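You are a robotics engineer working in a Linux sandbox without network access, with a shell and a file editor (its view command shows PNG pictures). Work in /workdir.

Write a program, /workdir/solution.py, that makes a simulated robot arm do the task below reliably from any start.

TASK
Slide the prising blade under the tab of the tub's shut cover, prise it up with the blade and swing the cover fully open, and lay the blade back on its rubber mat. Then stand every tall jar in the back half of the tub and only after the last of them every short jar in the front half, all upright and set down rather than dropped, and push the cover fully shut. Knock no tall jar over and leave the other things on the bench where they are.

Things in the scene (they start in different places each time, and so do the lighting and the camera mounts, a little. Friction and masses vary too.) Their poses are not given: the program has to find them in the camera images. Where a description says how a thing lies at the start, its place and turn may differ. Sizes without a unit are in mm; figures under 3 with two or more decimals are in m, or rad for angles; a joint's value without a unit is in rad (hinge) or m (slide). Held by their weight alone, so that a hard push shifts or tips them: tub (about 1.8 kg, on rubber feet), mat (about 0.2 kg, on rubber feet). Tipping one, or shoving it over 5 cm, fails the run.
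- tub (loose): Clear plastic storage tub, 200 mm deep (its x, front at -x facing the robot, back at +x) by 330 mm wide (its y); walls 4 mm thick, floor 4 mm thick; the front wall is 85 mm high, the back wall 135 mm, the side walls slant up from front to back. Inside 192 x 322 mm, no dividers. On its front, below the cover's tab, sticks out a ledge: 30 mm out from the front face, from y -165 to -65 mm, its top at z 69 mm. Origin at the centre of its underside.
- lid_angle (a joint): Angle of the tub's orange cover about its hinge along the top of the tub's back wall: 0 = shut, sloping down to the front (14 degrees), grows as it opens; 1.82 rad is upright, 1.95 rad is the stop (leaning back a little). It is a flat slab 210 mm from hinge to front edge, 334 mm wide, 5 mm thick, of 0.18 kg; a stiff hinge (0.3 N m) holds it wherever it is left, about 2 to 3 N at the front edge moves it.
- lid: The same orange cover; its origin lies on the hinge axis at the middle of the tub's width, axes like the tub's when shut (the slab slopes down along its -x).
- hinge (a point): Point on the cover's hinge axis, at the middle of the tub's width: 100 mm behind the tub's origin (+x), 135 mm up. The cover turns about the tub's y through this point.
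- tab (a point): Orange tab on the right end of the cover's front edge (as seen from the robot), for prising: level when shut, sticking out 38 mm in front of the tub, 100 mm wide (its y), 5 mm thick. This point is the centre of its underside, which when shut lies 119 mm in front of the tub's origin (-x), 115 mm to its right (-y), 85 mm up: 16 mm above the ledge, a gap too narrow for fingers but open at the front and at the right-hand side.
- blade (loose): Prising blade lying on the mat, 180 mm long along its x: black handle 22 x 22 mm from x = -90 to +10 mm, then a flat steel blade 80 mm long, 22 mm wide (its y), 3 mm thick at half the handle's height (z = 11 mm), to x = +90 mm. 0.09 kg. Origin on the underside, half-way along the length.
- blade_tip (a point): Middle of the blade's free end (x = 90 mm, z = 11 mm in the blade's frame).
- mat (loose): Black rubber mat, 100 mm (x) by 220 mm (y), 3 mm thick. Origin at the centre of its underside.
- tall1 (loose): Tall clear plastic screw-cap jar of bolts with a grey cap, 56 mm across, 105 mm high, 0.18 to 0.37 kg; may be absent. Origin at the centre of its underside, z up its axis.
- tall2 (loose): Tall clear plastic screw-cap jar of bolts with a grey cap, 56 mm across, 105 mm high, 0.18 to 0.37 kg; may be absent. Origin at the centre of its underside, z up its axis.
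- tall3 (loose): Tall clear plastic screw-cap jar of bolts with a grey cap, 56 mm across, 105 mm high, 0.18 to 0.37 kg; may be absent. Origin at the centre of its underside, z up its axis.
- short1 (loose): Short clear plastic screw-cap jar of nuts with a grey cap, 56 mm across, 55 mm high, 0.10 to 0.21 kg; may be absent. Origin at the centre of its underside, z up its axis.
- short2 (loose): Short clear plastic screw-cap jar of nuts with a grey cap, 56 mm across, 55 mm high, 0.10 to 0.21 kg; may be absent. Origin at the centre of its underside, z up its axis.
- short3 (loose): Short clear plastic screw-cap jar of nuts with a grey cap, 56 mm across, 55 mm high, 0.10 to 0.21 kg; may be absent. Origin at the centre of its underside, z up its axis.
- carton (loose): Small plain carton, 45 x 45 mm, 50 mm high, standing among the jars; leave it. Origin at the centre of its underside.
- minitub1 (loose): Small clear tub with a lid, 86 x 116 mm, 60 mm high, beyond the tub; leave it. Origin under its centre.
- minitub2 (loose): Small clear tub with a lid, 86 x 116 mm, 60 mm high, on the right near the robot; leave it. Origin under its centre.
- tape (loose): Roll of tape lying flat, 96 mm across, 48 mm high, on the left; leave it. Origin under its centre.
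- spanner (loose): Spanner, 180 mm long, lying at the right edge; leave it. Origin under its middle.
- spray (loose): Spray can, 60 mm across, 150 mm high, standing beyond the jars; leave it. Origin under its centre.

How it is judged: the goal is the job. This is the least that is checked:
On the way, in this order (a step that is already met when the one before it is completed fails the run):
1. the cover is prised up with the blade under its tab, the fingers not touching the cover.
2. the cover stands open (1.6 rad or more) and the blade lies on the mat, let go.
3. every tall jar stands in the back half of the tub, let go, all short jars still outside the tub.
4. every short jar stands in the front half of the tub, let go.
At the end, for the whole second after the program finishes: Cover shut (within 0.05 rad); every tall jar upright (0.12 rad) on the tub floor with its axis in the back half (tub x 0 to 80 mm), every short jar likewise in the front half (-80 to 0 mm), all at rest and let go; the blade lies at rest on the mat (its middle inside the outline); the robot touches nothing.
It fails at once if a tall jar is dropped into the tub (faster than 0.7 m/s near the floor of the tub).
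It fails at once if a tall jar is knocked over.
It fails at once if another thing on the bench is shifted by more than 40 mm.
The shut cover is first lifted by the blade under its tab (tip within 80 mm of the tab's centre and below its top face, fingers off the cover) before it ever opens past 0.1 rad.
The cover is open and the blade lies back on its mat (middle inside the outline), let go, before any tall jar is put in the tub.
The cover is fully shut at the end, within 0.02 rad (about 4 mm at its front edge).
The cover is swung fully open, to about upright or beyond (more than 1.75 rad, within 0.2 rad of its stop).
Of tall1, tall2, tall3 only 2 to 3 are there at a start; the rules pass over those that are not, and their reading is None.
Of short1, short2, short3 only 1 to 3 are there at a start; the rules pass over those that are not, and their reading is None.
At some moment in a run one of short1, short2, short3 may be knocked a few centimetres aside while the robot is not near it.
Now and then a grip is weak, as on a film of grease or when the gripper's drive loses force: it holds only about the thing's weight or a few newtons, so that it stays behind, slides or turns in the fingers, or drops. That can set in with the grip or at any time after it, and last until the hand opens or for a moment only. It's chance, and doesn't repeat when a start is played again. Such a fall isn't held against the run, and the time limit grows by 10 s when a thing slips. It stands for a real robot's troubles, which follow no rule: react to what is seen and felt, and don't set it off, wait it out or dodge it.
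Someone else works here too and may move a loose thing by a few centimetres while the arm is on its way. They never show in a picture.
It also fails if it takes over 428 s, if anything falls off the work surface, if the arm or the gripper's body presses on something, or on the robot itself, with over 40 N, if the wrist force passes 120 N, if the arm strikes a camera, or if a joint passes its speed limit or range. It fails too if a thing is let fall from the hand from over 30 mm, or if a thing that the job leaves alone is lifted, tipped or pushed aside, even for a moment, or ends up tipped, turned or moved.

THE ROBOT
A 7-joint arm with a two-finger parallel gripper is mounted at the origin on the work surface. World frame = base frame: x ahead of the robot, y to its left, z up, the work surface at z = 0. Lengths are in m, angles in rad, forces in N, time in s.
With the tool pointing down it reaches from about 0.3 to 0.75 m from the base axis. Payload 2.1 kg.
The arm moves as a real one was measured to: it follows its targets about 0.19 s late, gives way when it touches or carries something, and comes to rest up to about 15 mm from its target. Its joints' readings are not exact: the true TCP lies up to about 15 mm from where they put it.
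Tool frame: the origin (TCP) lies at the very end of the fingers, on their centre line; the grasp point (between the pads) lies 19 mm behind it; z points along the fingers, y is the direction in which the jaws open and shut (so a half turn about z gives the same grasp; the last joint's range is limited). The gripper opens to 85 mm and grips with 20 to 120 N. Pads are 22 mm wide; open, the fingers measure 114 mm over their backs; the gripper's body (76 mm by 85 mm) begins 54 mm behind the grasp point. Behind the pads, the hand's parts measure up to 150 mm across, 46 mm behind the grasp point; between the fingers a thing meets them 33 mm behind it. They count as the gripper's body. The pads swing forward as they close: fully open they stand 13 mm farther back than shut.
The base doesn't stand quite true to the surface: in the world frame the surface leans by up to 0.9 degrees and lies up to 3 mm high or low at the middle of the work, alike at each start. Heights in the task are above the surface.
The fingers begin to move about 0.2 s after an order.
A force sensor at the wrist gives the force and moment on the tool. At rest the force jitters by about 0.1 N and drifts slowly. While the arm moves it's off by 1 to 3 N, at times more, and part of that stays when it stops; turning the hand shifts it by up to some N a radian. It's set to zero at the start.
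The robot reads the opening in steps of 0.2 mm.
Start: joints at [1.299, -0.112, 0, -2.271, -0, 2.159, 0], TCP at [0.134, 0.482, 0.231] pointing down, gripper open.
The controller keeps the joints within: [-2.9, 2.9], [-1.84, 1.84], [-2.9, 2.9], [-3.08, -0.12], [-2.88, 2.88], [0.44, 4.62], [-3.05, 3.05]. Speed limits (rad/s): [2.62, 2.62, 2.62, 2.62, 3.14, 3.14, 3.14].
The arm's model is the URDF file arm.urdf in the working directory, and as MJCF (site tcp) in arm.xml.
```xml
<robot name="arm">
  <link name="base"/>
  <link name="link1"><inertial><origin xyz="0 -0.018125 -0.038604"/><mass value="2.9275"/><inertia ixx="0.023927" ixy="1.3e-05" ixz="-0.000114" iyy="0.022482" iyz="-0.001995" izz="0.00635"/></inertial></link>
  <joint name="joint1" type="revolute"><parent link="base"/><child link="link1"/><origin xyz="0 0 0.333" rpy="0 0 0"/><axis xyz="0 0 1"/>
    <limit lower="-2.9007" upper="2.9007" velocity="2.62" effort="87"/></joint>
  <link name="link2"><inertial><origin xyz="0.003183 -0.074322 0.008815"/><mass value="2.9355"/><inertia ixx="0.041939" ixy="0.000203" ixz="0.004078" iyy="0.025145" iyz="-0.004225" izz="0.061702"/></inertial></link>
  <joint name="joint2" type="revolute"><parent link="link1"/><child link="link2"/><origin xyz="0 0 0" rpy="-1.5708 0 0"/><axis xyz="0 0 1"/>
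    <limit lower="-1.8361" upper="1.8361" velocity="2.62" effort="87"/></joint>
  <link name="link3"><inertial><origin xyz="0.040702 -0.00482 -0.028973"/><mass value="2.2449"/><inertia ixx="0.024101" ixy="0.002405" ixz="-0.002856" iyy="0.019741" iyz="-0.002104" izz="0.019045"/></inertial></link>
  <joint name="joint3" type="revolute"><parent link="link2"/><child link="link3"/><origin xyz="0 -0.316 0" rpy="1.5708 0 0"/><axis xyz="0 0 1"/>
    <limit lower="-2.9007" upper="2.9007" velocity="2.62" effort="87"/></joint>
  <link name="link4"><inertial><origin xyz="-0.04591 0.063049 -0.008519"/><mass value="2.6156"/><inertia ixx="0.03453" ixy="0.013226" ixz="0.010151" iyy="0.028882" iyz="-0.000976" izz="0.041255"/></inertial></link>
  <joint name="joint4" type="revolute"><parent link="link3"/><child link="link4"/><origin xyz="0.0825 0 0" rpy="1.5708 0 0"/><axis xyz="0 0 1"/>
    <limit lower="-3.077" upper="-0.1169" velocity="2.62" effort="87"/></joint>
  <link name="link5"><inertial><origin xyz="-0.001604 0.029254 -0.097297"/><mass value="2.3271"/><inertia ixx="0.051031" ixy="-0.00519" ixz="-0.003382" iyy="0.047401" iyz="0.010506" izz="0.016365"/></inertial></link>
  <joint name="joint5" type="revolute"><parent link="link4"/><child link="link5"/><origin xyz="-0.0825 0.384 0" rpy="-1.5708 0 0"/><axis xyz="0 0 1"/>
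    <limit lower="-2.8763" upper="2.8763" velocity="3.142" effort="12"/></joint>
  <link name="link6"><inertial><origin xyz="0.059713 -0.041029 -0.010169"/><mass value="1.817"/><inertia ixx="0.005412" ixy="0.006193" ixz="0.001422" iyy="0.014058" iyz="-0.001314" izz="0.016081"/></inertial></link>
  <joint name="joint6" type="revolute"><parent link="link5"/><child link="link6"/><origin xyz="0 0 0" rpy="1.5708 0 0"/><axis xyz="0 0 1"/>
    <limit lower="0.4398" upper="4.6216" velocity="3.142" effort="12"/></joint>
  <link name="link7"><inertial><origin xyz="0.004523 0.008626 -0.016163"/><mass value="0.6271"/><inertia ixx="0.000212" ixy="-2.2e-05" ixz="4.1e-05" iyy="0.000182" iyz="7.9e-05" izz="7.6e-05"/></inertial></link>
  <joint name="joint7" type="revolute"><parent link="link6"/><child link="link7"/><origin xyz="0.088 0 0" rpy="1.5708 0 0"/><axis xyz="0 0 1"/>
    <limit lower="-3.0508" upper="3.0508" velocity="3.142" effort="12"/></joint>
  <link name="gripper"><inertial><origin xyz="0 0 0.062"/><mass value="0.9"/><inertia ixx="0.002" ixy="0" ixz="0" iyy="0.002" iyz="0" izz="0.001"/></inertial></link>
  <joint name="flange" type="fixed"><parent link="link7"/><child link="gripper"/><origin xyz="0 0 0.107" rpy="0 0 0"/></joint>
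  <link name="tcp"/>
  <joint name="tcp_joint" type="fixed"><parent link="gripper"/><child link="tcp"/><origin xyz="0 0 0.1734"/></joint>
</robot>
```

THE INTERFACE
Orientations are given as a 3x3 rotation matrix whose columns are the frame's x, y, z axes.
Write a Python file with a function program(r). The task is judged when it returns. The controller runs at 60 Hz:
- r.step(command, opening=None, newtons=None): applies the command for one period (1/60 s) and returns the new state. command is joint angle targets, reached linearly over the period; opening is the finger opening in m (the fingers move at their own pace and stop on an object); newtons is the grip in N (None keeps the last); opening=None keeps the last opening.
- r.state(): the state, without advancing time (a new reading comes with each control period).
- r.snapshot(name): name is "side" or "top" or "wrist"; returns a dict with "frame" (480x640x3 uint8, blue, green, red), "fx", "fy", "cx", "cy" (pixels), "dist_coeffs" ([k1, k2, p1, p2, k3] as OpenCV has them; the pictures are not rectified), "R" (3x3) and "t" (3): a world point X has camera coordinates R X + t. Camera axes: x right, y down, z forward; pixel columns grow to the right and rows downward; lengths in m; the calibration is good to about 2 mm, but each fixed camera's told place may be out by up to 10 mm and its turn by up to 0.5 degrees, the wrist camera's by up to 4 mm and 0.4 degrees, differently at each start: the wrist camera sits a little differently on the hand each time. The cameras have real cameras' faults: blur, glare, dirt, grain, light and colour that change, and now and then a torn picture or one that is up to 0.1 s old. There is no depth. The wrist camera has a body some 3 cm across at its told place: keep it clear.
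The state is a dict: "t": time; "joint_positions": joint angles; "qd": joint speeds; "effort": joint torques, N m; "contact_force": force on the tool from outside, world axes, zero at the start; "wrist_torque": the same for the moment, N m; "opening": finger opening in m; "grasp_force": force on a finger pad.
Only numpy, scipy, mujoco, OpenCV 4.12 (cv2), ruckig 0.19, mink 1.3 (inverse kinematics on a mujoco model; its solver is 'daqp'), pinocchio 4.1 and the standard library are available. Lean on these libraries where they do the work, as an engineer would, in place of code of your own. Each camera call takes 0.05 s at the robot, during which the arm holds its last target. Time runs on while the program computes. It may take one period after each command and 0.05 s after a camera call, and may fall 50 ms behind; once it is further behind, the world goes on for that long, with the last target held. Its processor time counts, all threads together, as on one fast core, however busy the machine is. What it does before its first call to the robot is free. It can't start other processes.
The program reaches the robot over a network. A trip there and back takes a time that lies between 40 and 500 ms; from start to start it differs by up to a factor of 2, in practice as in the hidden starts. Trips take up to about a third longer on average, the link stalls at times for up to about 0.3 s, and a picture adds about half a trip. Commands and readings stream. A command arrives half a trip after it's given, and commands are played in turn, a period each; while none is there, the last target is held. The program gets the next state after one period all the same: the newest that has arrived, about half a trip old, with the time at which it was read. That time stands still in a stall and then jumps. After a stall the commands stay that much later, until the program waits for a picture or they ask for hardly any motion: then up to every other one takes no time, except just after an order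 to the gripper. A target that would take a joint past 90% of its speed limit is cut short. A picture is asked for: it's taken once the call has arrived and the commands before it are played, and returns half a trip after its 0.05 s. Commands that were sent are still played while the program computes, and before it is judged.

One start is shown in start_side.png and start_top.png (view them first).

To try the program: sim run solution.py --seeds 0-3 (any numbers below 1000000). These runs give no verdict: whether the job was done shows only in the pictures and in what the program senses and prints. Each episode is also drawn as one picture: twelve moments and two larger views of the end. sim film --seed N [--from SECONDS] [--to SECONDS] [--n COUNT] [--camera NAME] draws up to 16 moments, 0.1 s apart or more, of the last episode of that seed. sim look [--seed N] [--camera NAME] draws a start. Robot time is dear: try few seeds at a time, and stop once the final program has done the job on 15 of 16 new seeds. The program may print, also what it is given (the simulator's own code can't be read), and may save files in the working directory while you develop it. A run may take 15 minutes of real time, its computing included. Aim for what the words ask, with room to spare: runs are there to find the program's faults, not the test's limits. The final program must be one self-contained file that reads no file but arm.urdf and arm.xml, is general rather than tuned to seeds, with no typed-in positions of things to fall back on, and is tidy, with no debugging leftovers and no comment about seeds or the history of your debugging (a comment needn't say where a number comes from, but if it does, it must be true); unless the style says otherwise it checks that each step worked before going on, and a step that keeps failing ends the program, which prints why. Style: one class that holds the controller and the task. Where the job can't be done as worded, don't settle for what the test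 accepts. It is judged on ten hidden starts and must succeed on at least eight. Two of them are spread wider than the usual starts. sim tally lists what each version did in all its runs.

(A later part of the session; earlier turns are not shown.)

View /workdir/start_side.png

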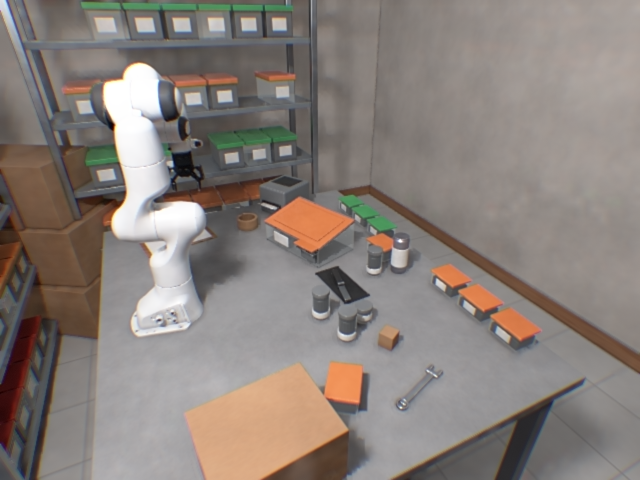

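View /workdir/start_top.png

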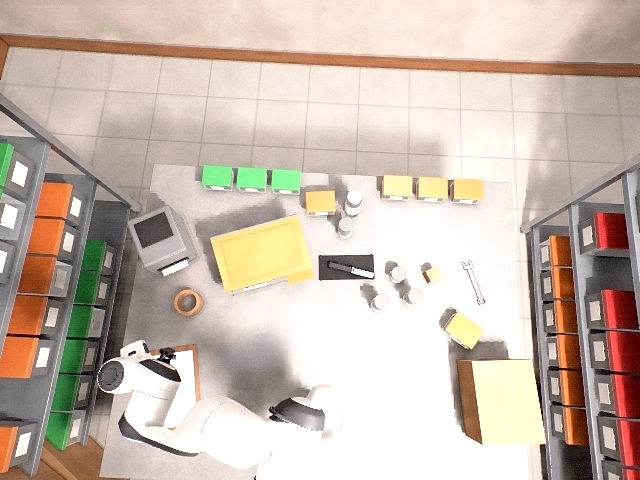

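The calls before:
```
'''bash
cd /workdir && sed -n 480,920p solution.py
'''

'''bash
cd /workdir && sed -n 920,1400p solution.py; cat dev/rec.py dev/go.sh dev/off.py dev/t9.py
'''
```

```text
# ---------------------------------------------------------------- controller and task

class TubTask:
    def __init__(self, robot):
        self.robot = robot
        self.model = mujoco.MjModel.from_xml_path("arm.xml")
        self.data = mujoco.MjData(self.model)
        self.configuration = mink.Configuration(self.model)
        self.reach_task = mink.FrameTask("tcp", "site", position_cost=1.0, orientation_cost=0.5, lm_damping=0.01)
        self.posture_task = mink.PostureTask(self.model, cost=[0, 0, 0.03, 0, 0, 0, 0])
        self.posture_task.set_target(np.zeros(7))
        self.limits = [mink.ConfigurationLimit(self.model, min_distance_from_limits=0.07)]
        self.shoulder = self.model.body_pos[1].copy()
        self.bench = make_grid((0.45, 0.0), np.array([0.45, 0.70]), 0.005)
        self.jar_area = make_grid((0.50, -0.25), 0.38, 0.002)

        self.state = robot.state()
        self.goal = np.array(self.state["joint_positions"])
        self.recent_goals = deque([self.goal], maxlen=60)
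        self.delay = 0.5
        self.friction_sign = np.zeros(7)
        self.trim = np.zeros(7)
        self.weight = 0.0
        self.opening, self.newtons = OPEN, 60
        self.told_mount = self.mount = None

        self.tub = self.mat = self.blade = self.tip = None
        self.cover_angle = 0.0
        self.caps, self.clutter = [], np.zeros((0, 3))
        self.stowed = []

    def say(self, message):
        print(f"{self.state['t']:6.1f} s  {message}")

    # ------------------------------------------------------------ kinematics

    def tool(self, q=None):
        """The TCP's position and axes at joint readings q, by default the latest."""
        self.data.qpos[:] = self.state["joint_positions"] if q is None else q
        mujoco.mj_kinematics(self.model, self.data)
        return self.data.site_xpos[0].copy(), self.data.site_xmat[0].reshape(3, 3).copy()

    def pose_at(self, q=None):
        point, axes = self.tool(q)
        rough_yaw = bearing(point) - self.data.qpos[6]
        return np.r_[point, rough_yaw + wrap(np.arctan2(axes[0, 1], -axes[1, 1]) - rough_yaw), np.arcsin(axes[2, 0])]

    def solve(self, pose, q, iterations=4):
        """Joint angles for a hand pose, starting from q; None if it is out of reach."""
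        axes = mink.SO3.from_matrix(hand_axes(*pose[3:]))
        self.reach_task.set_target(mink.SE3.from_rotation_and_translation(axes, pose[:3]))
        self.configuration.update(q)
        for _ in range(iterations):
            step = mink.solve_ik(self.configuration, [self.reach_task, self.posture_task], 1.0, "daqp",
                                 damping=1e-5, limits=self.limits)
            self.configuration.integrate_inplace(step, 1.0)
            error = self.reach_task.compute_error(self.configuration)
            if np.abs(error).max() < 2e-5:
                break
        return self.configuration.q if np.linalg.norm(error * [1, 1, 1, 0.2, 0.2, 0.2]) < 0.002 else None

    def reachable(self, pose):
        turn = bearing(pose) - pose[3]
        seed = np.array([bearing(pose), 0.2, 0, -2.0, 0, 2.2, np.clip(turn, -2.8, 2.8)])
        q = self.solve(pose, seed, 25) if abs(turn) < 2.8 else None
        return q is not None and -2.99 < q[3] < -0.65

    # ------------------------------------------------------------ controller

    def tick(self, goal, speed=np.zeros(7), acceleration=np.zeros(7), learn=True):
        """One control period. The target leads the goal by what lag, friction and load take away."""
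        self.recent_goals.append(goal)
        goals = np.array(self.recent_goals)[-int((self.delay + 0.15) / DT):]
        errors = goals - self.state["joint_positions"]
        error = errors[np.linalg.norm(errors, axis=1).argmin()] * (learn and np.ptp(goals, axis=0).max() < 0.25)
        self.friction_sign = np.clip(self.friction_sign + (speed / 0.0008 + 1500 * error) * DT, -1, 1)
        self.trim = np.clip(self.trim + np.clip(error, -0.01, 0.01) * DT * 0.45 / (self.delay + 0.2), -0.03, 0.03)

        self.tool(goal)
        mujoco.mj_comPos(self.model, self.data)
        mujoco.mj_makeM(self.model, self.data)
        jacobian, inertial = np.zeros((6, 7)), np.zeros(7)
        mujoco.mj_jacBody(self.model, self.data, jacobian[:3], jacobian[3:], self.model.body("gripper").id)
        mujoco.mj_mulM(self.model, self.data, inertial, acceleration)
        stiffness = np.diag(JOINT_STIFFNESS) + jacobian.T * FLANGE_STIFFNESS @ jacobian
        damping = np.diag(JOINT_DAMPING) + jacobian.T * FLANGE_DAMPING @ jacobian
        torque = FRICTION * self.friction_sign + SAG_TORQUE + jacobian[2] * self.weight + damping @ speed + inertial
        target = goal + self.trim + np.linalg.solve(stiffness, torque)
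        self.goal = goal
        self.state = self.robot.step(target, opening=self.opening, newtons=self.newtons)

    def grip_is_weak(self):
        return self.state["grasp_force"] < 0.8 * self.newtons

    def holds(self, width):
        return abs(self.state["opening"] - width) < 0.006

    def hold(self, seconds, learn=False):
        for _ in range(int(seconds / DT)):
            self.tick(self.goal, learn=learn)

    def settle(self, tolerance=0.0012, timeout=2.0):
        """Waits for the hand to come to rest at its goal."""
        point, axes = self.tool(self.goal)
        for _ in range(int((timeout + self.delay) / DT)):
            self.tick(self.goal)
            now, now_axes = self.tool()
            if (np.linalg.norm(now - point) < tolerance and np.abs(now_axes - axes).max() < 6 * tolerance
                    and np.abs(self.state["qd"]).max() < 0.02):
                return

    def plan(self, legs):
        """Joint goals, one per period, along legs of (hand pose, speed) with rounded corners."""
        def polar(pose):
            return np.r_[np.hypot(*pose[:2]), bearing(pose), pose[2:]]

        path, times, last = [self.goal], [0.0], self.pose_at(self.goal)
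        for pose, speed in legs:
            length = np.linalg.norm((pose - last)[:3])
            n = int(max(length / 0.015, np.abs(pose - last)[3:].max() / 0.12)) + 1
            for radius, angle, *rest in np.linspace(polar(last), polar(pose), n + 1)[1:]:
                q = self.solve(np.r_[radius * np.cos(angle), radius * np.sin(angle), rest], path[-1])
                if q is None:
                    raise RuntimeError(f"the way to {np.round(pose, 3)} is out of reach")
                times.append(times[-1] + max(length / n / speed, np.max(np.abs(q - path[-1]) / JOINT_SPEED), 1e-4))
                path.append(q)
            last = pose
        window = windows.hann(33)
        clock = np.arange(-len(window), times[-1] / DT + len(window)) * DT
        goals = np.stack([np.interp(clock, times, joint) for joint in np.transpose(path)], 1)
        return convolve(goals, window[:, None] / window.sum(), "valid", "direct")

    def move(self, *legs, stop=None, learn=True):
        """Follows the legs. If stop() comes true on the way, halts where the arm is and returns True."""
        goals = self.plan(legs)
        speeds = np.gradient(goals, DT, axis=0)
        for step in zip(goals, speeds, np.gradient(speeds, DT, axis=0)):
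            self.tick(*step, learn=learn)
            if stop and stop():
                return self.halt()
        for _ in range(int((self.delay + 0.1) / DT) if stop else 0):
            self.tick(self.goal, learn=learn)
            if stop():
                return self.halt()
        return False

    def halt(self):
        """Draws the goal back to where the arm was stopped."""
        start, stopped = self.goal, self.state["joint_positions"]
        for goal in np.linspace(start, stopped, 10 + int(np.abs(stopped - start).max() / 0.5 / DT)):
            self.tick(goal, learn=False)
        self.friction_sign[:] = 0
        return True

    def feeler(self, direction, newtons):
        """A test for a steady push on the hand along a direction, beyond what is felt now."""
        rest, felt = self.force(), deque([0.0], maxlen=5)

        def pushed():
            felt.append((self.state["contact_force"] - rest) @ direction)
            return min(felt) > newtons
        return pushed

    def overload(self, newtons):
        """A test for a steady push on the hand in any direction, beyond what is felt now."""
        rest, felt = self.force(), deque([0.0], maxlen=8)

        def pushed():
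            felt.append(np.linalg.norm(self.state["contact_force"] - rest))
            return min(felt) > newtons
        return pushed

    def force(self):
        readings = []
        for _ in range(5):
            self.tick(self.goal, learn=False)
            readings.append(self.state["contact_force"])
        return np.mean(readings, 0)

    def grip(self, opening, newtons=None):
        """Moves the fingers and returns the opening at which they stop."""
        self.opening, self.newtons = opening, newtons or self.newtons
        self.hold(self.delay + 0.3)
        widths = deque(maxlen=12)
        for _ in range(int(2.5 / DT)):
            self.tick(self.goal, learn=False)
            widths.append(self.state["opening"])
            if len(widths) == widths.maxlen and np.ptp(widths) < 0.0005:
                break
        return self.state["opening"]

    # ------------------------------------------------------------ camera

    def look(self, shade=None):
        """A wrist picture with the arm at rest."""
        self.hold(0.25)
        for _ in range(4):
            before = self.state["t"]
            shot = self.robot.snapshot("wrist")
            self.state = self.robot.state()
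            self.delay = 0.7 * self.delay + 0.3 * np.clip(self.state["t"] - before, 0.15, 0.85)
            if np.abs(self.state["qd"]).max() < 0.015:
                break
        view = make_view(shot, self.state["opening"], shade)
        view.q = np.array(self.state["joint_positions"])
        if self.mount is None:
            point, axes = self.tool(view.q)
            camera_axes = np.transpose(shot["R"])
            self.told_mount = self.mount = (axes.T @ (-camera_axes @ shot["t"] - point), axes.T @ camera_axes)
        self.aim(view)
        return view

    def aim(self, view):
        """Gives a view its camera pose under the present calibration."""
        point, axes = self.tool(view.q)
        view.R = (axes @ self.mount[1]).T
        view.t = -view.R @ (point + axes @ self.mount[0])

    def tour(self, stations):
        views = []
        for angle, radius, z, turn, tilt in stations:
            self.move((np.array([radius * np.cos(angle), radius * np.sin(angle), z, angle + turn, tilt]), FAST))
            views.append(self.look())
        return views

    def set_calibration(self, values):
        """Offsets of joints 2 to 7, the base's height and lean, and the camera's shift and turn."""
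        lean = Rotation.from_rotvec([*values[7:9], 0])
        self.model.qpos0[1:] = -values[:6]
        self.model.body_pos[1] = lean.apply(self.shoulder) + (0, 0, values[6])
        self.model.body_quat[1] = lean.as_quat()[[3, 0, 1, 2]]
        self.mount = (self.told_mount[0] + values[9:12], Rotation.from_rotvec(values[12:15]).as_matrix() @ self.told_mount[1])

    def calibrate(self, views, things, values):
        """Adjusts the calibration and the things' poses until all the views agree.

        things are (outline(pose, view), pose); their heights are known. The finger pads count too."""
        def pad_outline(shift, view):
            point, axes = self.tool(view.q)
            return (PAD_EDGES + shift) @ axes.T + point

        pads = SimpleNamespace(K=views[0].K, q=views[0].q, valid=np.ones_like(views[0].valid),
                               image=np.median([view.image for view in views[:5]], 0))
        self.aim(pads)
        shift, support = fit_outline([pads], pad_outline, np.zeros(3), [0.003] * 3, (16, 12, 6, 3))
        pad_match = find_edges(pads, pad_outline(shift, pads), 3)
        pad_match.weight *= support > 0.35
        sightings = []
        for index, (outline, pose) in enumerate(things):
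            for view in views:
                fit, support = fit_outline([view], outline, pose, (0.01, 0.01, 0.005, 0.02), (12, 5, 3) if index < 2 else (5, 3), index == 0)
                if support > 0.5:
                    sightings.append((index, find_edges(view, outline(fit, view), 2, index == 0), local(fit, outline(fit, view))))

        def poses_of(x):
            return [np.r_[p[:2], pose[2], p[2]] for p, (_, pose) in zip(x[15:].reshape(-1, 3), things)]

        def errors(x):
            self.set_calibration(x[:15])
            for view in views + [pads]:
                self.aim(view)
            poses = poses_of(x)
            off = [0.3 * m.weight * tempered(misses(m, placed(poses[i], shape)), 2) for i, m, shape in sightings]
            return np.concatenate(off + [0.5 * pad_match.weight * tempered(misses(pad_match, pad_outline(0, pads)), 2), (x - prior) / spread])

        prior = np.r_[np.zeros(15), np.ravel([pose[[0, 1, 3]] for _, pose in things])]
        spread = np.r_[[0.012] * 6, 0.004, 0.01, 0.01, [0.002] * 3, [0.004] * 3, [0.02, 0.02, 0.05] * len(things)]
        x = least_squares(errors, np.r_[values, prior[15:]], x_scale=spread, max_nfev=12).x
        self.residual = np.median(np.abs(errors(x)))/0.3
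        return x[:15], poses_of(x)

    # ------------------------------------------------------------ what is where

    def survey(self):
        self.look()
        self.move((at_height(self.pose_at(), 0.36), FAST))
        self.study(self.tour(SURVEY))

    def study(self, views):
        """Finds everything in the survey's views and calibrates on it."""
        def mat_outline(pose, _):
            return placed(pose, MAT_EDGES)

        def shut_outline(pose, view):
            return cover_outline(pose, 0, view)

        def cap_outline(pose, _):
            return CAP_EDGES + pose[:3]

        self.tub, self.mat = find_tub(views, self.bench), find_mat(views, self.bench)
        if self.mat is None:
            raise RuntimeError("the mat was not found")
        things = [(shut_outline, self.tub), (mat_outline, self.mat)]
        values, (self.tub, self.mat) = self.calibrate(views, things, np.zeros(15))
        self.caps = find_caps(views, self.jar_area, (SHORT, TALL, CAN_HEIGHT))
        things = [(shut_outline, self.tub), (mat_outline, self.mat)]
        things += [(cap_outline, np.r_[cap.centre[:2], cap.height, 0]) for cap in self.jars()]
        values, (self.tub, self.mat, *centres) = self.calibrate(views, things, values)
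        for cap, centre in zip(self.jars(), centres):
            cap.centre = centre[:3]
        self.values = values
        if max(fit_outline([view], shut_outline, self.tub, [0.001] * 4, (3,), orange=True)[1] for view in views) < 0.6:
            raise RuntimeError("the tub was not found")
        clutter = find_clutter(views, make_grid((0.45, -0.1), np.array([0.45, 0.6]), 0.003))
        self.clutter = clutter[np.any(np.abs(local(self.tub, clutter)[:, :2]) > (0.17, 0.2), axis=1)]
        self.blade = find_blade(views, self.mat, 0.08, MAT_TOP)
        self.say(f"found {len(self.jars(TALL))} tall and {len(self.jars(SHORT))} short jars")

    def jars(self, height=None):
        """The jars that are not yet stowed."""
        return [cap for cap in self.caps if cap.height in ((height,) if height else (TALL, SHORT))]

    def note_caps(self, seen):
        """Takes freshly seen caps in place of what was known of the same spots."""
        def apart(cap, centres):
            return all(np.linalg.norm((cap.centre - centre)[:2]) > 0.045 for centre in centres)

        stowed = [placed(self.tub, cap.centre) for cap in self.stowed]
        cans = [cap.centre for cap in self.caps if cap.height == CAN_HEIGHT]
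        seen = [cap for cap in seen if apart(cap, stowed + cans) and np.hypot(*cap.centre[:2]) < 0.79]
        self.caps = seen + [cap for cap in self.caps if apart(cap, [c.centre for c in seen])]

    def sweep(self):
        """Looks over the bench again for jars."""
        self.opening = OPEN
        self.rise(0.26)
        self.note_caps(find_caps(self.tour(SWEEP), self.jar_area, (SHORT, TALL)))

    def obstacles(self, near, ignore=None):
        """Points (x, y, height) on everything around a place."""
        tub = [TUB_RIM, swung(COVER_EDGES[:, 0], self.cover_angle)] + [CAP_EDGES[:, 0] + cap.centre for cap in self.stowed]
        caps = [ring(0.032 if cap.height == CAN_HEIGHT else JAR_RADIUS)[:, 0] + cap.centre for cap in self.caps if cap is not ignore]
        points = np.concatenate([self.clutter, placed(self.tub, np.concatenate(tub))] + caps)
        return points[np.linalg.norm(points[:, :2] - near[:2], axis=1) < 0.16]

    def over_tub(self, point, tilt=0.0):
        return hand_pose(placed(self.tub, point), self.tub[3], tilt)

    def rise(self, z):
        here = self.pose_at(self.goal)
        if here[2] < z - 0.005:
            self.move((at_height(here, z), 0.2))

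    def measure_tub(self, view, angle_known=True):
        """Updates the tub's pose and the cover's angle from a view; tells whether that worked."""
        found = find_cover(view, self.tub, self.cover_angle, angle_known)
        if found:
            if np.linalg.norm((found[0] - self.tub)[:2]) > 0.01:
                self.say("the tub has been moved")
            self.say(f"# tub {found[0] - self.tub} {found[1]}")
            self.tub, self.cover_angle = found[0], self.cover_angle if angle_known else found[1]
        return bool(found)

    def inspect_cover(self, expected):
        """Looks down on the tub to measure its pose and its cover's angle."""
        self.opening, self.cover_angle = OPEN, expected
        for x, y in ((-0.02, 0.0), (-0.04, -0.04), (0.0, 0.04)):
            pose = self.over_tub((x, y, 0.44), 0.25) if expected > 0.5 else self.over_tub((x - 0.03, y, 0.42), 0.08)
            self.move((at_height(self.pose_at(self.goal), 0.42), FAST), (pose, FAST))
            if self.measure_tub(self.look(), angle_known=False):
                self.say(f"the cover stands at {self.cover_angle:.2f} rad")
                return
        raise RuntimeError("the cover cannot be made out")

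    def measure_mat(self, view):
        mat = find_mat([view], make_grid(self.mat, 0.2, 0.004))
        self.say(f"# mat {None if mat is None else mat - self.mat}")
        if mat is not None:
            self.mat = mat

    # ------------------------------------------------------------ the blade

    @staticmethod
    def blade_grasp(blade):
        """The hand pose that holds a blade by its handle, the camera over the steel."""
        return hand_pose(placed(blade, BLADE_GRIP), blade[3] + np.pi)

    def spot_blade(self):
        """Finds the blade from straight above it, searching the bench if it is not where it was."""
        self.opening = OPEN
        self.rise(0.19)
        for _ in range(TRIES):
            if self.blade is None:
                self.rise(0.3)
                stations = [(bearing(self.mat) + turn, radius, 0.40, 0.0, 0.0) for turn, radius in ((0, 0.56), (0.2, 0.44), (0.4, 0.54))]
                self.blade = find_blade(self.tour(stations), (self.mat + self.tub) / 2, 0.3, MAT_TOP)
                continue
            known = self.blade
            pose = hand_pose(placed(known, (0.0, 0, 0.19)), known[3] + np.pi)
            self.move((at_height(pose, max(pose[2], self.pose_at(self.goal)[2] - 0.05)), FAST), (pose, FAST))
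            view = self.look()
            self.measure_mat(view)
            self.blade = find_blade([view], known, 0.08, MAT_TOP)
            if self.blade is not None and np.abs(placed(self.blade, BLADE_TIP) - placed(known, BLADE_TIP)).max() < 0.025:
                return
        raise RuntimeError("the blade cannot be found")

    def pick_blade(self):
        """Grips the blade and lifts it a little; tells whether it is in the hand."""
        grasp = self.blade_grasp(self.blade)
        obstacles = self.obstacles(grasp)
        self.opening = next((w for w in (0.054, 0.046) if hand_clearance(grasp, w, obstacles) > 0.008), 0.038)
        self.say(f"# blade {self.blade} clearance {hand_clearance(grasp, self.opening, obstacles)} {hand_clearance(grasp, 0.02, obstacles, True)}")
        self.move((at_height(grasp, 0.13), 0.2), (at_height(grasp, 0.07), MEDIUM), stop=self.feeler(UP, 6))
        close = find_blade([self.look()], self.blade, 0.04, MAT_TOP)
        self.say(f"# close {None if close is None else local(self.blade, close[:3])}")
        if close is not None and np.linalg.norm(close[:2] - self.blade[:2]) > 0.011:
            return False
        if self.move((at_height(grasp, 0.04), 0.09), (grasp, SLOW), stop=self.feeler(UP, 6)) and self.tool()[0][2] > 0.014:
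            return False
        self.say(f"# at {self.pose_at() - grasp}")
        self.grip(0, FIRM_GRIP)
        if not self.holds(BLADE_WIDTH):
            self.grip(0.05)
            return False
        self.weight = 0.9
        self.move((at_height(grasp, 0.025), SLOW), stop=self.grip_is_weak)
        return True

    def blade_is_firm(self, view):
        """Whether the blade still sits in the fingers as it was gripped."""
        def outline(p, _):
            return (((HELD_EDGES - BLADE_GRIP) @ rot_y(p[3]).T + p[:3]) * (-1, 1, -1)) @ axes.T + point

        point, axes = self.tool(view.q)
        plain = SimpleNamespace(**{**vars(view), "valid": np.ones_like(view.valid)})
        fit, support = fit_outline([plain], outline, np.zeros(4), (0.004, 0.002, 0.002, 0.04), (14, 6, 3))
        self.say(f"# in hand {fit} {support} {self.state['grasp_force']}")
        firm = (self.holds(BLADE_WIDTH) and not self.grip_is_weak()
                and support > 0.5 and abs(fit[0]) < 0.006 and abs(fit[3]) < 0.12)
        if not firm:
            self.say("the blade has slipped")
        return firm

    def blade_pose(self, tip_point, slant):
        """The hand pose that puts the blade's tip at a point of the tub's frame, slanting in from the right."""
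        yaw = self.tub[3] + slant + np.pi
        return hand_pose(placed(self.tub, tip_point) - hand_axes(yaw, 0) @ self.tip, yaw)

    def tip_in_tub(self):
        point, axes = self.tool()
```

```text
        point, axes = self.tool()
        return local(self.tub, point + axes @ self.tip)

    def best_slant(self, under):
        """The angle to come in at that is within reach and leaves the hand most room."""
        def merit(slant):
            poses = [self.blade_pose(p, slant) for p in (under - RUN_UP, under, swung(PRISE_POINT, COVER_STOP))]
            if not all(map(self.reachable, poses)):
                return slant - 10
            return min(hand_clearance(p, BLADE_WIDTH, self.obstacles(p)) for p in poses[:2]) - 0.01 * abs(slant - 0.6)

        return max(np.arange(0.3, 1.45, 0.1), key=merit)

    def feel_tab(self, slant):
        """Touches the top of the shut cover's tab with the tip, to learn how high the tip really is."""
        on_tab = PRISE_POINT + (-0.008, 0, 0.0145)
        self.move((self.blade_pose(on_tab + 0.03 * UP, slant), MEDIUM), (self.blade_pose(on_tab + 0.012 * UP, slant), SLOW))
        self.settle(0.002)
        touched = self.move((self.blade_pose(on_tab - 0.012 * UP, slant), CREEP), stop=self.feeler(UP, 2.0), learn=False)
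        error = self.tip_in_tub()[2] - on_tab[2]
        self.say(f"# touch {touched} {error}")
        self.move((self.blade_pose(on_tab + 0.016 * UP, slant), SLOW), (self.blade_pose(PRISE_POINT - RUN_UP + 0.03 * UP, slant), 0.08))
        if not touched or abs(error) > 0.010:
            return False
        self.tip = self.tip + (0, 0, error)
        return True

    def slide_under(self, under, slant):
        """Slides the tip under the tab. With the cover shut it goes on until it feels the tub's front wall."""
        shut = self.cover_angle < 0.04
        self.move((self.blade_pose(under - RUN_UP + 0.07 * UP, slant), FAST))
        if shut and not self.feel_tab(slant):
            return False
        if self.move((self.blade_pose(under - RUN_UP, slant), SLOW), stop=self.feeler(UP, 3.0)):
            return False
        self.settle()
        legs = [(self.blade_pose(under, slant), 0.035)] + [(self.blade_pose(under + (0.016, 0, 0), slant), CREEP)] * shut
        stopped = self.move(*legs, stop=self.feeler(-rot_z(self.tub[3])[:, 0], 2.5))
        beyond_wall = self.tip_in_tub()[0] + 0.011 * np.sin(slant) + 0.100
        self.say(f"# inserted {stopped} {self.tip_in_tub()} {beyond_wall}")
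        if shut and stopped and abs(beyond_wall) < 0.007:
            self.tub[:3] += beyond_wall * rot_z(self.tub[3])[:, 0]
            return True
        if not shut and not stopped:
            return True
        self.move((self.blade_pose(under - RUN_UP, slant), SLOW))
        return False

    def swing_cover(self, start, slant):
        """Lifts the tip round the hinge, taking the cover to its stop, unless the blade slips."""
        arc = [swung(PRISE_POINT + (np.interp(a, (0.15, 0.5), (0, 0.008)), 0, 0), a) for a in np.linspace(start, COVER_STOP + 0.03, 28)]
        for part, speed in ((arc[:5], SLOW), (arc[5:16], 0.10), (arc[16:], 0.09)):
            pushed = self.move(*[(self.blade_pose(p, slant), speed) for p in part], stop=self.overload(7), learn=False)
            if not self.blade_is_firm(self.look(BLADE_SHADE)) or pushed:
                break
        self.say(f"# swung {self.tip_in_tub()} {arc[-1]}")
        self.move((self.pose_at(self.goal) - np.r_[0.07 * rot_z(self.tub[3])[:, 0], 0, 0], MEDIUM))

    def prise(self):
        """Opens the cover with the held blade; tells whether the cover may have moved."""
        if not self.blade_is_firm(self.look(BLADE_SHADE)):
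            return False
        start = max(self.cover_angle - 0.12, 0)
        under = swung(PRISE_POINT, start)
        for x, y in ((-0.205, 0.0), (-0.225, -0.04), (-0.195, 0.03)):
            self.tip = (BLADE_TIP - BLADE_GRIP) * (-1, 1, -1)
            self.rise(0.18)
            self.move((self.blade_pose((x, y, max(0.26, under[2] + 0.06)), 1.5), FAST))
            view = self.look(BLADE_SHADE)
            if not self.blade_is_firm(view):
                return False
            if self.measure_tub(view) or self.cover_angle > 0.3:
                slant = self.best_slant(under)
                if self.slide_under(under, slant):
                    self.swing_cover(start, slant)
                    break
                self.say("the blade did not go under the tab")
        return True

    def lay_blade(self):
        """Lays the held blade down, letting it turn level if it hangs askew.

        It goes along the middle of the mat, or back where it was if it has hardly been lifted from there."""
        def merit(way):
            pose = self.blade_grasp(way)
            room = min(hand_clearance(pose, 0.044, self.obstacles(pose), with_blade=True), 0.015)
            return room - 0.1 * np.linalg.norm((way - self.mat)[:2]) - 0.0005 * abs(pose[3] - self.pose_at()[3])

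        def aim_at_mat():
            self.blade = max((np.r_[placed(self.mat, (x, y, MAT_TOP)), self.mat[3] + turn] for turn in (np.pi / 2, -np.pi / 2)
                              for x in (0, -0.02, 0.02) for y in (0, -0.02, 0.02)), key=merit)

        if self.holds(BLADE_WIDTH) and self.tool()[0][2] > 0.05:
            self.rise(0.24)
            aim_at_mat()
            self.move((at_height(self.blade_grasp(self.blade), 0.24), FAST))
            view = self.look(BLADE_SHADE)
            self.measure_mat(view)
            aim_at_mat()
            self.move((at_height(self.blade_grasp(self.blade), 0.03 if self.blade_is_firm(view) else 0.15), 0.15))
            self.settle(0.003)
        if self.holds(BLADE_WIDTH):
            release = self.blade_grasp(self.blade)
            touched = self.move((at_height(release, min(0.016, self.pose_at(self.goal)[2])), 0.04), (release - (0, 0, 0.012, 0, 0), CREEP),
                                stop=self.feeler(UP, 2.0), learn=False)
            height, length = self.tool()[0][2] - release[2], BLADE_TIP[0] - BLADE_GRIP[0]
            self.say(f"# laid {touched} {self.pose_at() - release}")
            if height > 0.006:
                self.newtons = LIGHT_GRIP
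                arc = [release + np.r_[rot_z(self.blade[3]) @ (1 - np.cos(a), 0, np.sin(a)) * length, 0, 0]
                       for a in np.linspace(np.arcsin(min(height / length, 0.98)), -0.03, 8)]
                self.move((self.pose_at(self.goal) + (0, 0, 0.008, 0, 0), SLOW), (arc[0] + (0, 0, 0.008, 0, 0), MEDIUM))
                self.move(*[(p, SLOW) for p in arc], stop=self.feeler(UP, 15), learn=False)
        elif self.tool()[0][2] > 0.05:
            self.say("the blade has dropped")
            self.blade = None
        self.weight = 0
        self.grip(0.044)
        here = self.pose_at(self.goal)
        self.move((here + (0, 0, 0.02, 0, 0), SLOW), (at_height(here, max(0.19, here[2] + 0.02)), 0.2))

    def open_cover(self):
        """Opens the cover with the blade and leaves the blade on its mat."""
        self.spot_blade()
        for _ in range(TRIES + 3):
            if not self.pick_blade():
                self.say("the blade was missed")
                self.spot_blade()
                continue
            if self.cover_angle < FULLY_OPEN:
                tried = self.prise()
            else:
                tried = False
                self.rise(0.1)
            self.lay_blade()
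            self.spot_blade()
            self.say(f"# blade on mat at {local(self.mat, self.blade[:3])}")
            if tried:
                self.inspect_cover(COVER_STOP)
                self.move((self.over_tub((-0.06, -0.2, 0.32)), FAST))
            if self.cover_angle >= FULLY_OPEN and np.all(np.abs(local(self.mat, self.blade[:3])[:2]) < (0.035, 0.07)):
                return
            if tried:
                self.spot_blade()
        raise RuntimeError("the cover could not be opened and the blade laid back")

    # ------------------------------------------------------------ the jars

    @staticmethod
    def grasp_point(cap_centre, height, yaw, tilt):
        """Where the TCP is when the pads are on a jar's axis."""
        return cap_centre + (PAD_CENTRE - GRIP_DEPTH[height]) * UP + PAD_CENTRE * hand_axes(yaw, tilt)[:, 2]

    def best_grasp(self, jar, lean=False):
        """The hand pose and opening that take a jar with most room to spare, and that room.

        With lean, a hemmed-in jar may be taken at a tilt with which it cannot go into the tub."""
        obstacles, options = self.obstacles(jar.centre, jar), []
        for tilt in (-0.45, -0.3, 0.3, 0.45) if lean else (GRIP_TILT[jar.height],):
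            for turn in np.arange(-2.4, 2.41, 0.15):
                yaw = bearing(jar.centre) + turn
                pose = hand_pose(self.grasp_point(jar.centre, jar.height, yaw, tilt), yaw, tilt)
                for opening in (0.084, 0.076, 0.069, 0.064):
                    room = min(hand_clearance(pose, opening, obstacles), 0.018)
                    merit = min(room, opening / 2 - JAR_RADIUS + 0.002) + 0.5 * room - 0.0005 * abs(turn) - 0.004 * abs(tilt)
                    options.append((merit, pose, opening, room))
        for _, pose, opening, room in sorted(options, key=lambda option: -option[0]):
            if self.reachable(pose) and self.reachable(at_height(pose, 0.22)):
                return pose, opening, room
        raise RuntimeError("a jar stands out of reach")

    def choose_grasp(self, jar):
        grasp = self.best_grasp(jar)
        return grasp if grasp[2] > 0.005 else max(grasp, self.best_grasp(jar, lean=True), key=lambda g: g[2])

    def spot_jar(self, jar, view, reach):
        """Finds a jar again, and notes its neighbours; None if it is gone."""
        seen = find_caps([view], make_grid(jar.centre, reach + 0.035, 0.0015), (SHORT, TALL))
        if not any(np.linalg.norm(cap.centre - jar.centre) < 0.045 for cap in seen):
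            faint = find_caps([view], make_grid(jar.centre, 0.04, 0.0015), (jar.height,), least_merit=0.8)
            seen += [cap for cap in faint if np.linalg.norm(cap.centre - jar.centre) < 0.006]
        self.say(f"# sees {[((c.centre - jar.centre).round(4), round(float(c.merit), 2)) for c in seen]}")
        self.caps = [cap for cap in self.caps if cap is not jar]
        self.note_caps(seen)
        same = [cap for cap in self.jars(jar.height) if any(cap is c for c in seen)]
        return min(same, key=lambda cap: np.linalg.norm(cap.centre - jar.centre), default=None)

    def pick_jar(self, jar):
        """Grips a jar; returns the hand pose, or None if that failed."""
        grasp, self.opening, room = self.choose_grasp(jar)
        self.move((at_height(grasp, 0.22), FAST), (at_height(grasp, HOVER), FAST))
        for _ in range(3):
            expected = jar.centre
            jar = self.spot_jar(jar, self.look(), 0.11)
            if jar is None:
                return None
            if np.linalg.norm(jar.centre - expected) > 0.01 or hand_clearance(grasp, self.opening, self.obstacles(grasp, jar)) < room - 0.003:
                grasp, self.opening, room = self.choose_grasp(jar)
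                self.move((at_height(grasp, HOVER), FAST))
                continue
            grasp[:3] += jar.centre - expected
            self.say(f"# jar {jar.centre} room {room} opening {self.opening} turn {grasp[3] - bearing(grasp)} tilt {grasp[4]}")
            if room < -0.002:
                raise RuntimeError("a jar cannot be taken without pushing its neighbours")
            if self.move((at_height(grasp, jar.height + 0.035), 0.15 if room > 0.01 else 0.07), stop=self.feeler(UP, 5)):
                return None
            self.settle(0.002)
            close = find_caps([self.look()], make_grid(jar.centre, 0.04, 0.001), (jar.height,), least_merit=0.7)
            self.say(f"# close {[((c.centre - jar.centre).round(4), round(float(c.merit), 2)) for c in close]}")
            if close and np.linalg.norm((close[0].centre - jar.centre)[:2]) < 0.005:
                break
            self.move((at_height(grasp, HOVER), 0.2))
        else:
            return None
        if self.move((grasp, 0.07), stop=self.feeler(UP, 5)):
            self.say("the fingers met something")
            return None
        self.say(f"# at {self.pose_at() - grasp}")
        opening = self.opening
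        self.grip(0, FIRM_GRIP)
        if self.holds(JAR_WIDTH):
            self.weight = JAR_WEIGHT[jar.height]
            if not self.move((grasp + (0, 0, 0.015, 0, 0), SLOW), stop=self.grip_is_weak):
                self.caps = [cap for cap in self.caps if cap is not jar]
                return grasp
            if self.holds(JAR_WIDTH):
                self.move((grasp, SLOW), stop=self.feeler(UP, 4), learn=False)
        self.say("the grip on the jar is no good")
        self.weight = 0
        self.grip(opening)
        return None

    def draw_out_jar(self, height, grasp):
        """Sets the held jar down again a little way off, where the hand can take it upright."""
        def merit(shift):
            jar_room = [np.linalg.norm(obstacles[:, :2] - (centre + k * shift)[:2], axis=1).min(initial=1) for k in (0.5, 1)]
            hand_room = min(hand_clearance(grasp + np.r_[k * shift, 0, 0], 0.068, obstacles) for k in (0.5, 1))
            return min(hand_room, min(jar_room) - JAR_RADIUS, 0.006) * 10 + jar_room[1] - 0.2 * (shift @ centre)

        centre = grasp[:3] - self.grasp_point(np.zeros(3), height, *grasp[3:])
        obstacles = np.concatenate([self.obstacles(centre), placed(self.blade, BLADE_EDGES[:, 0])])
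        shift = max(ring(0.04)[::3, 0], key=merit)
        down = grasp + np.r_[shift, 0, 0]
        self.move((down + (0, 0, 0.015, 0, 0), SLOW))
        self.move((down - (0, 0, 0.012, 0, 0), CREEP), stop=self.feeler(UP, 4.0), learn=False)
        self.let_go_of_jar()
        self.caps.append(SimpleNamespace(centre=centre + shift, height=height))
        self.say("a hemmed-in jar was drawn out")

    def let_go_of_jar(self):
        self.weight = 0
        self.grip(0.066)
        here = self.pose_at(self.goal)
        self.move((here + (0, 0, 0.04, 0, 0), 0.07), (at_height(here, max(HOVER, here[2] + 0.05)), 0.2))

    def carry_jar(self, grasp):
        """Brings the held jar over the tub."""
        lift = grasp[2] + 0.140
        legs = [(grasp + (0, 0, 0.05, 0, 0), MEDIUM), (at_height(grasp, lift + 0.005), 0.2)]
        if not self.in_tub(grasp):
            legs += [(self.over_tub((-0.04, -0.26, lift), grasp[4]), FAST), (self.over_tub((-0.04, -0.1, 0.22), 0.2), FAST)]
        self.move(*legs, (self.over_tub(*TUB_VIEWS[0]), 0.2))

    def view_tub(self, views, shade=None):
        """Measures the open tub from the first of some viewpoints that shows it well; returns that view."""
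        for point, tilt in views:
            pose = self.over_tub(point, tilt)
            if np.abs(pose - self.pose_at(self.goal)).max() > 0.005:
                self.move((pose, 0.2))
            view = self.look(shade)
            if self.measure_tub(view):
                return view
        raise RuntimeError("the tub cannot be made out")

    def set_down_jar(self, height, grasp):
        """Stands the held jar in a free place of its half; returns that place, or None if the jar is lost."""
        def room(slot):
            return min([np.linalg.norm(cap.centre[:2] - slot) for cap in self.stowed] + [0.07])

        (x, y), tilt, last_short_by = max(SLOTS[height], key=room), grasp[4], 0.0
        for _ in range(TRIES):
            self.view_tub(TUB_VIEWS, JAR_SHADE)
            if not self.holds(JAR_WIDTH):
                return None
            release = self.over_tub(self.grasp_point(np.array([x, y, TUB_FLOOR + height]), height, 0, tilt), tilt)
            self.move((release + (0, 0, 0.14, 0, 0), 0.2))
            self.settle(0.002)
            lifted, jammed = self.feeler(UP, 4.0), self.overload(8.0)
            if not self.move((release + (0, 0, 0.045, 0, 0), 0.11), (release + (0, 0, 0.010, 0, 0), SLOW), stop=lambda: lifted() or jammed()):
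                self.move((release - (0, 0, 0.015, 0, 0), CREEP), stop=lifted, learn=False)
            short_by = self.tool()[0][2] - release[2]
            self.say(f"# down {self.pose_at() - release} {self.state['opening']}")
            # Stopped early twice at one height with the tub measured in between, the jar hangs low in the fingers.
            hangs_low = short_by < GRIP_DEPTH[height] + 0.004 and (abs(short_by - last_short_by) < 0.004 or self.grip_is_weak())
            if short_by < 0.010 or hangs_low or not self.holds(JAR_WIDTH):
                self.let_go_of_jar()
                return np.array([x, y])
            self.say("the jar met something on its way down")
            last_short_by = short_by
            self.move((release + (0, 0, 0.16, 0, 0), MEDIUM))
        raise RuntimeError("a jar cannot be set down in the tub")

    def check_stowed(self, height, slot):
        """Looks for the jar just set down. If it stands off its place, it is noted to be taken again."""
        self.opening = OPEN
        spot = placed(self.tub, (*slot, 0))
        for x in (-0.01, -0.03):
            view = self.view_tub([((x, y, 0.31), 0.27) for y in (0.0, 0.03, -0.03)])
            caps = find_caps([view], make_grid(spot, 0.06, 0.0015), (height,), TUB_FLOOR, least_merit=0.75)
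            caps = [cap for cap in caps if np.linalg.norm((cap.centre - spot)[:2]) < 0.025]
            self.say(f"# placed {[(local(self.tub, c.centre), round(float(c.merit), 2)) for c in caps]}")
            if caps:
                jar, centre = caps[0], local(self.tub, caps[0].centre)
                if np.all(np.abs(centre[:2] - slot) < (0.014, 0.009)):
                    jar.centre = centre
                    self.stowed.append(jar)
                else:
                    self.say("the jar stands off its place")
                    self.caps.append(jar)
                return True
        return False

    def find_lost_jar(self, height):
        """Looks in the tub and over the bench for a jar that has slipped from the fingers."""
        known = len(self.jars(height))
        self.weight, self.opening = 0, OPEN
        self.rise(0.24)
        views = [self.view_tub([((x, y, 0.34), 0.24), ((x, 0, 0.34), 0.3)]) for x, y in ((0.0, 0.03), (-0.04, -0.03))]
        self.note_caps(find_caps(views, make_grid(self.tub, 0.25, 0.002), (height,), TUB_FLOOR / 2))
        if len(self.jars(height)) <= known:
            self.leave_tub()
            self.sweep()
        if len(self.jars(height)) <= known:
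            raise RuntimeError("a jar has slipped from the fingers and is nowhere to be seen standing")

    def stow_jar(self, jar):
        grasp = self.pick_jar(jar)
        if grasp is None:
            return
        if grasp[4] != GRIP_TILT[jar.height]:
            self.draw_out_jar(jar.height, grasp)
            return
        self.carry_jar(grasp)
        slot = self.set_down_jar(jar.height, grasp)
        if slot is None or not self.check_stowed(jar.height, slot):
            self.say("the jar was lost")
            self.find_lost_jar(jar.height)

    def in_tub(self, point):
        return np.all(np.abs(local(self.tub, point[:3])[:2]) < (0.10, 0.165))

    def leave_tub(self):
        if self.in_tub(self.tool()[0]):
            self.move((self.over_tub((-0.04, -0.2, 0.27)), FAST))

    def stow(self, height):
        """Stows all jars of one height, the easiest to reach first."""
        def count():
            return sum(cap.height == height for cap in self.stowed)

        failures, swept = 0, False
        while count() < len(SLOTS[height]):
            jars = self.jars(height)
            if not jars and swept:
                break
            if not jars:
                self.leave_tub()
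                self.sweep()
                swept = True
                continue
            jar, before = max(jars, key=lambda jar: self.in_tub(jar.centre) + self.best_grasp(jar)[2]), count()
            if not self.in_tub(jar.centre):
                self.leave_tub()
            self.stow_jar(jar)
            self.rise(HOVER)
            if count() == before:
                failures, swept = failures + 1, False
            if failures > TRIES + 2:
                raise RuntimeError("stowing a jar keeps failing")
        self.say(f"{count()} {'tall' if height == TALL else 'short'} jars are stowed")

    # ------------------------------------------------------------ shutting

    def shut_cover(self):
        """Hooks the closed fingers behind the cover, draws it forward and presses it down."""
        def pose(angle, off):
            slope = angle - SLOPE
            return self.over_tub(HINGE + rot_y(slope) @ (-0.180, 0.0, 0.007 + off), np.interp(slope, (0.6, 1.6), (0, tilt)))

        self.inspect_cover(self.cover_angle)
        for _ in range(TRIES):
            for tilt in (0.2, 0.3, 0.4, 0.5, 0.6):
                behind = pose(self.cover_angle, 0.035)
                if self.reachable(at_height(behind, 0.39)):
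                    break
            self.grip(0, 40)
            self.move((at_height(behind, 0.39), FAST))
            gap = None
            if not self.move((behind, MEDIUM), stop=self.feeler(UP, 5)):
                self.move(*[(pose(a, 0.011 * abs(np.sin(a - SLOPE))), 0.11) for a in np.linspace(self.cover_angle, 0.12, 20)], learn=False)
                shut = pose(0, 0)
                if self.move((shut - (0, 0, 0.04, 0, 0), 0.025), stop=self.feeler(UP, 10), learn=False):
                    gap = self.tool()[0][2] - shut[2]
                self.say(f"# pressed {gap}")
                self.cover_angle = 0.0
            self.inspect_cover(self.cover_angle)
            if gap is not None and gap < 0.005 and self.cover_angle < 0.04:
                return
        raise RuntimeError("the cover does not shut")

    def run(self):
        try:
            self.survey()
            self.open_cover()
            self.stow(TALL)
            self.stow(SHORT)
            self.shut_cover()
            self.say("done")
        except RuntimeError as error:
            self.say(f"stopped: {error}")


def program(r):
    TubTask(r).run()


class _Rec:
    def __init__(s, r): s.r=r; s.log=[]; s.pics=[]
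    def state(s): return s.r.state()
    def step(s,c,**k):
        st=s.r.step(c,**k); s.log.append(np.r_[st['t'],c,st['joint_positions'],st['contact_force'],st['wrist_torque'],st['opening'],st['grasp_force'],s.T.goal]); return st
    def snapshot(s,n):
        a=s.r.snapshot(n); s.pics.append(dict(a,name=n,state=s.r.state())); return a
def program(r):
    import pickle,os,traceback
    np.set_printoptions(precision=4,suppress=True,linewidth=250)
    R=_Rec(r); T=R.T=TubTask(R)
    try: T.run()
    except Exception: print(traceback.format_exc())
    finally:
        k=0
        while os.path.exists(f'data/r{k}.pkl'): k+=1
        pickle.dump((np.array(R.log),R.pics),open(f'data/r{k}.pkl','wb')); print('saved',k)
cd /workdir; cat solution.py dev/rec.py > dev/run.py; sim run dev/run.py --seeds $1
import sys,pickle,time; sys.path.insert(0,'/workdir')
from solution import *
np.set_printoptions(precision=4,suppress=True,linewidth=200)
class Fake:
    def __init__(s,pics): s.pics=pics; s.i=0; s.cur=pics[0]
    def state(s): return dict(s.cur['state'],qd=np.zeros(7))
    def step(s,*a,**k): return s.state()
    def snapshot(s,n): s.cur=s.pics[s.i]; s.i+=1; return s.cur
def draw(v,outs):
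    im=cv2.convertScaleAbs(v.frame,alpha=120/v.frame.mean()); im=cv2.resize(im,None,fx=2,fy=2,interpolation=cv2.INTER_CUBIC)
    for o in outs:
        for u in project(v,o[:,0] if o.ndim==3 else o):
            if abs(u).max()<2000: cv2.circle(im,tuple(np.round(u*2+.5).astype(int)),1,(0,255,0),-1)
    return im
if __name__=='__main__':
  ims=[]
  for k in range(6):
    log,p=pickle.load(open(f'data/sv{k}.pkl','rb')); W=[a for a in p if a['name']=='wrist' and a['state']['opening']>.08]
    T=TubTask(Fake(W)); V=[T.look() for _ in W]
    t=time.process_time(); T.study(V); print(k,'time',time.process_time()-t,'res',T.residual); print(T.values); print(T.tub,T.mat,T.blade)
    for c in T.caps: print('   ',c.height,c.centre,round(c.merit,2))
    if k in(1,3,4):
      for v in (V[1],V[4]): ims.append(draw(v,[cover_outline(T.tub,0,v),placed(T.mat,MAT_EDGES),placed(T.blade,BLADE_EDGES),T.clutter]+[CAP_EDGES+c.centre for c in T.caps])[:760])
  cv2.imwrite('pics/m.png',np.vstack([np.hstack(ims[i:i+2]) for i in(0,2,4)]))
def replay(k):
    log,pics=pickle.load(open(f'data/r{k}.pkl','rb'))
    T=TubTask(Fake(pics)); T.say=lambda m:None; V=[T.look() for _ in pics[:11]]; T.study(V[1:]); return T,V+[T.look() for _ in pics[11:]],pics
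from off import *
for k in range(0,13):
    t=time.process_time(); T,V,P=replay(k); print(k,T.mat,T.blade,[(c.height,round(c.merit,2)) for c in T.caps], round(T.residual,2))
    if k==11:
        T.cover_angle=1.95; T.caps=[c for c in T.caps if c.height==CAN_HEIGHT]; print(T.caps[0].centre); j=SimpleNamespace(centre=np.array([.742,-.139,.055]),height=SHORT)
        t=time.process_time();print(T.best_grasp(j),T.choose_grasp(j),time.process_time()-t)
```

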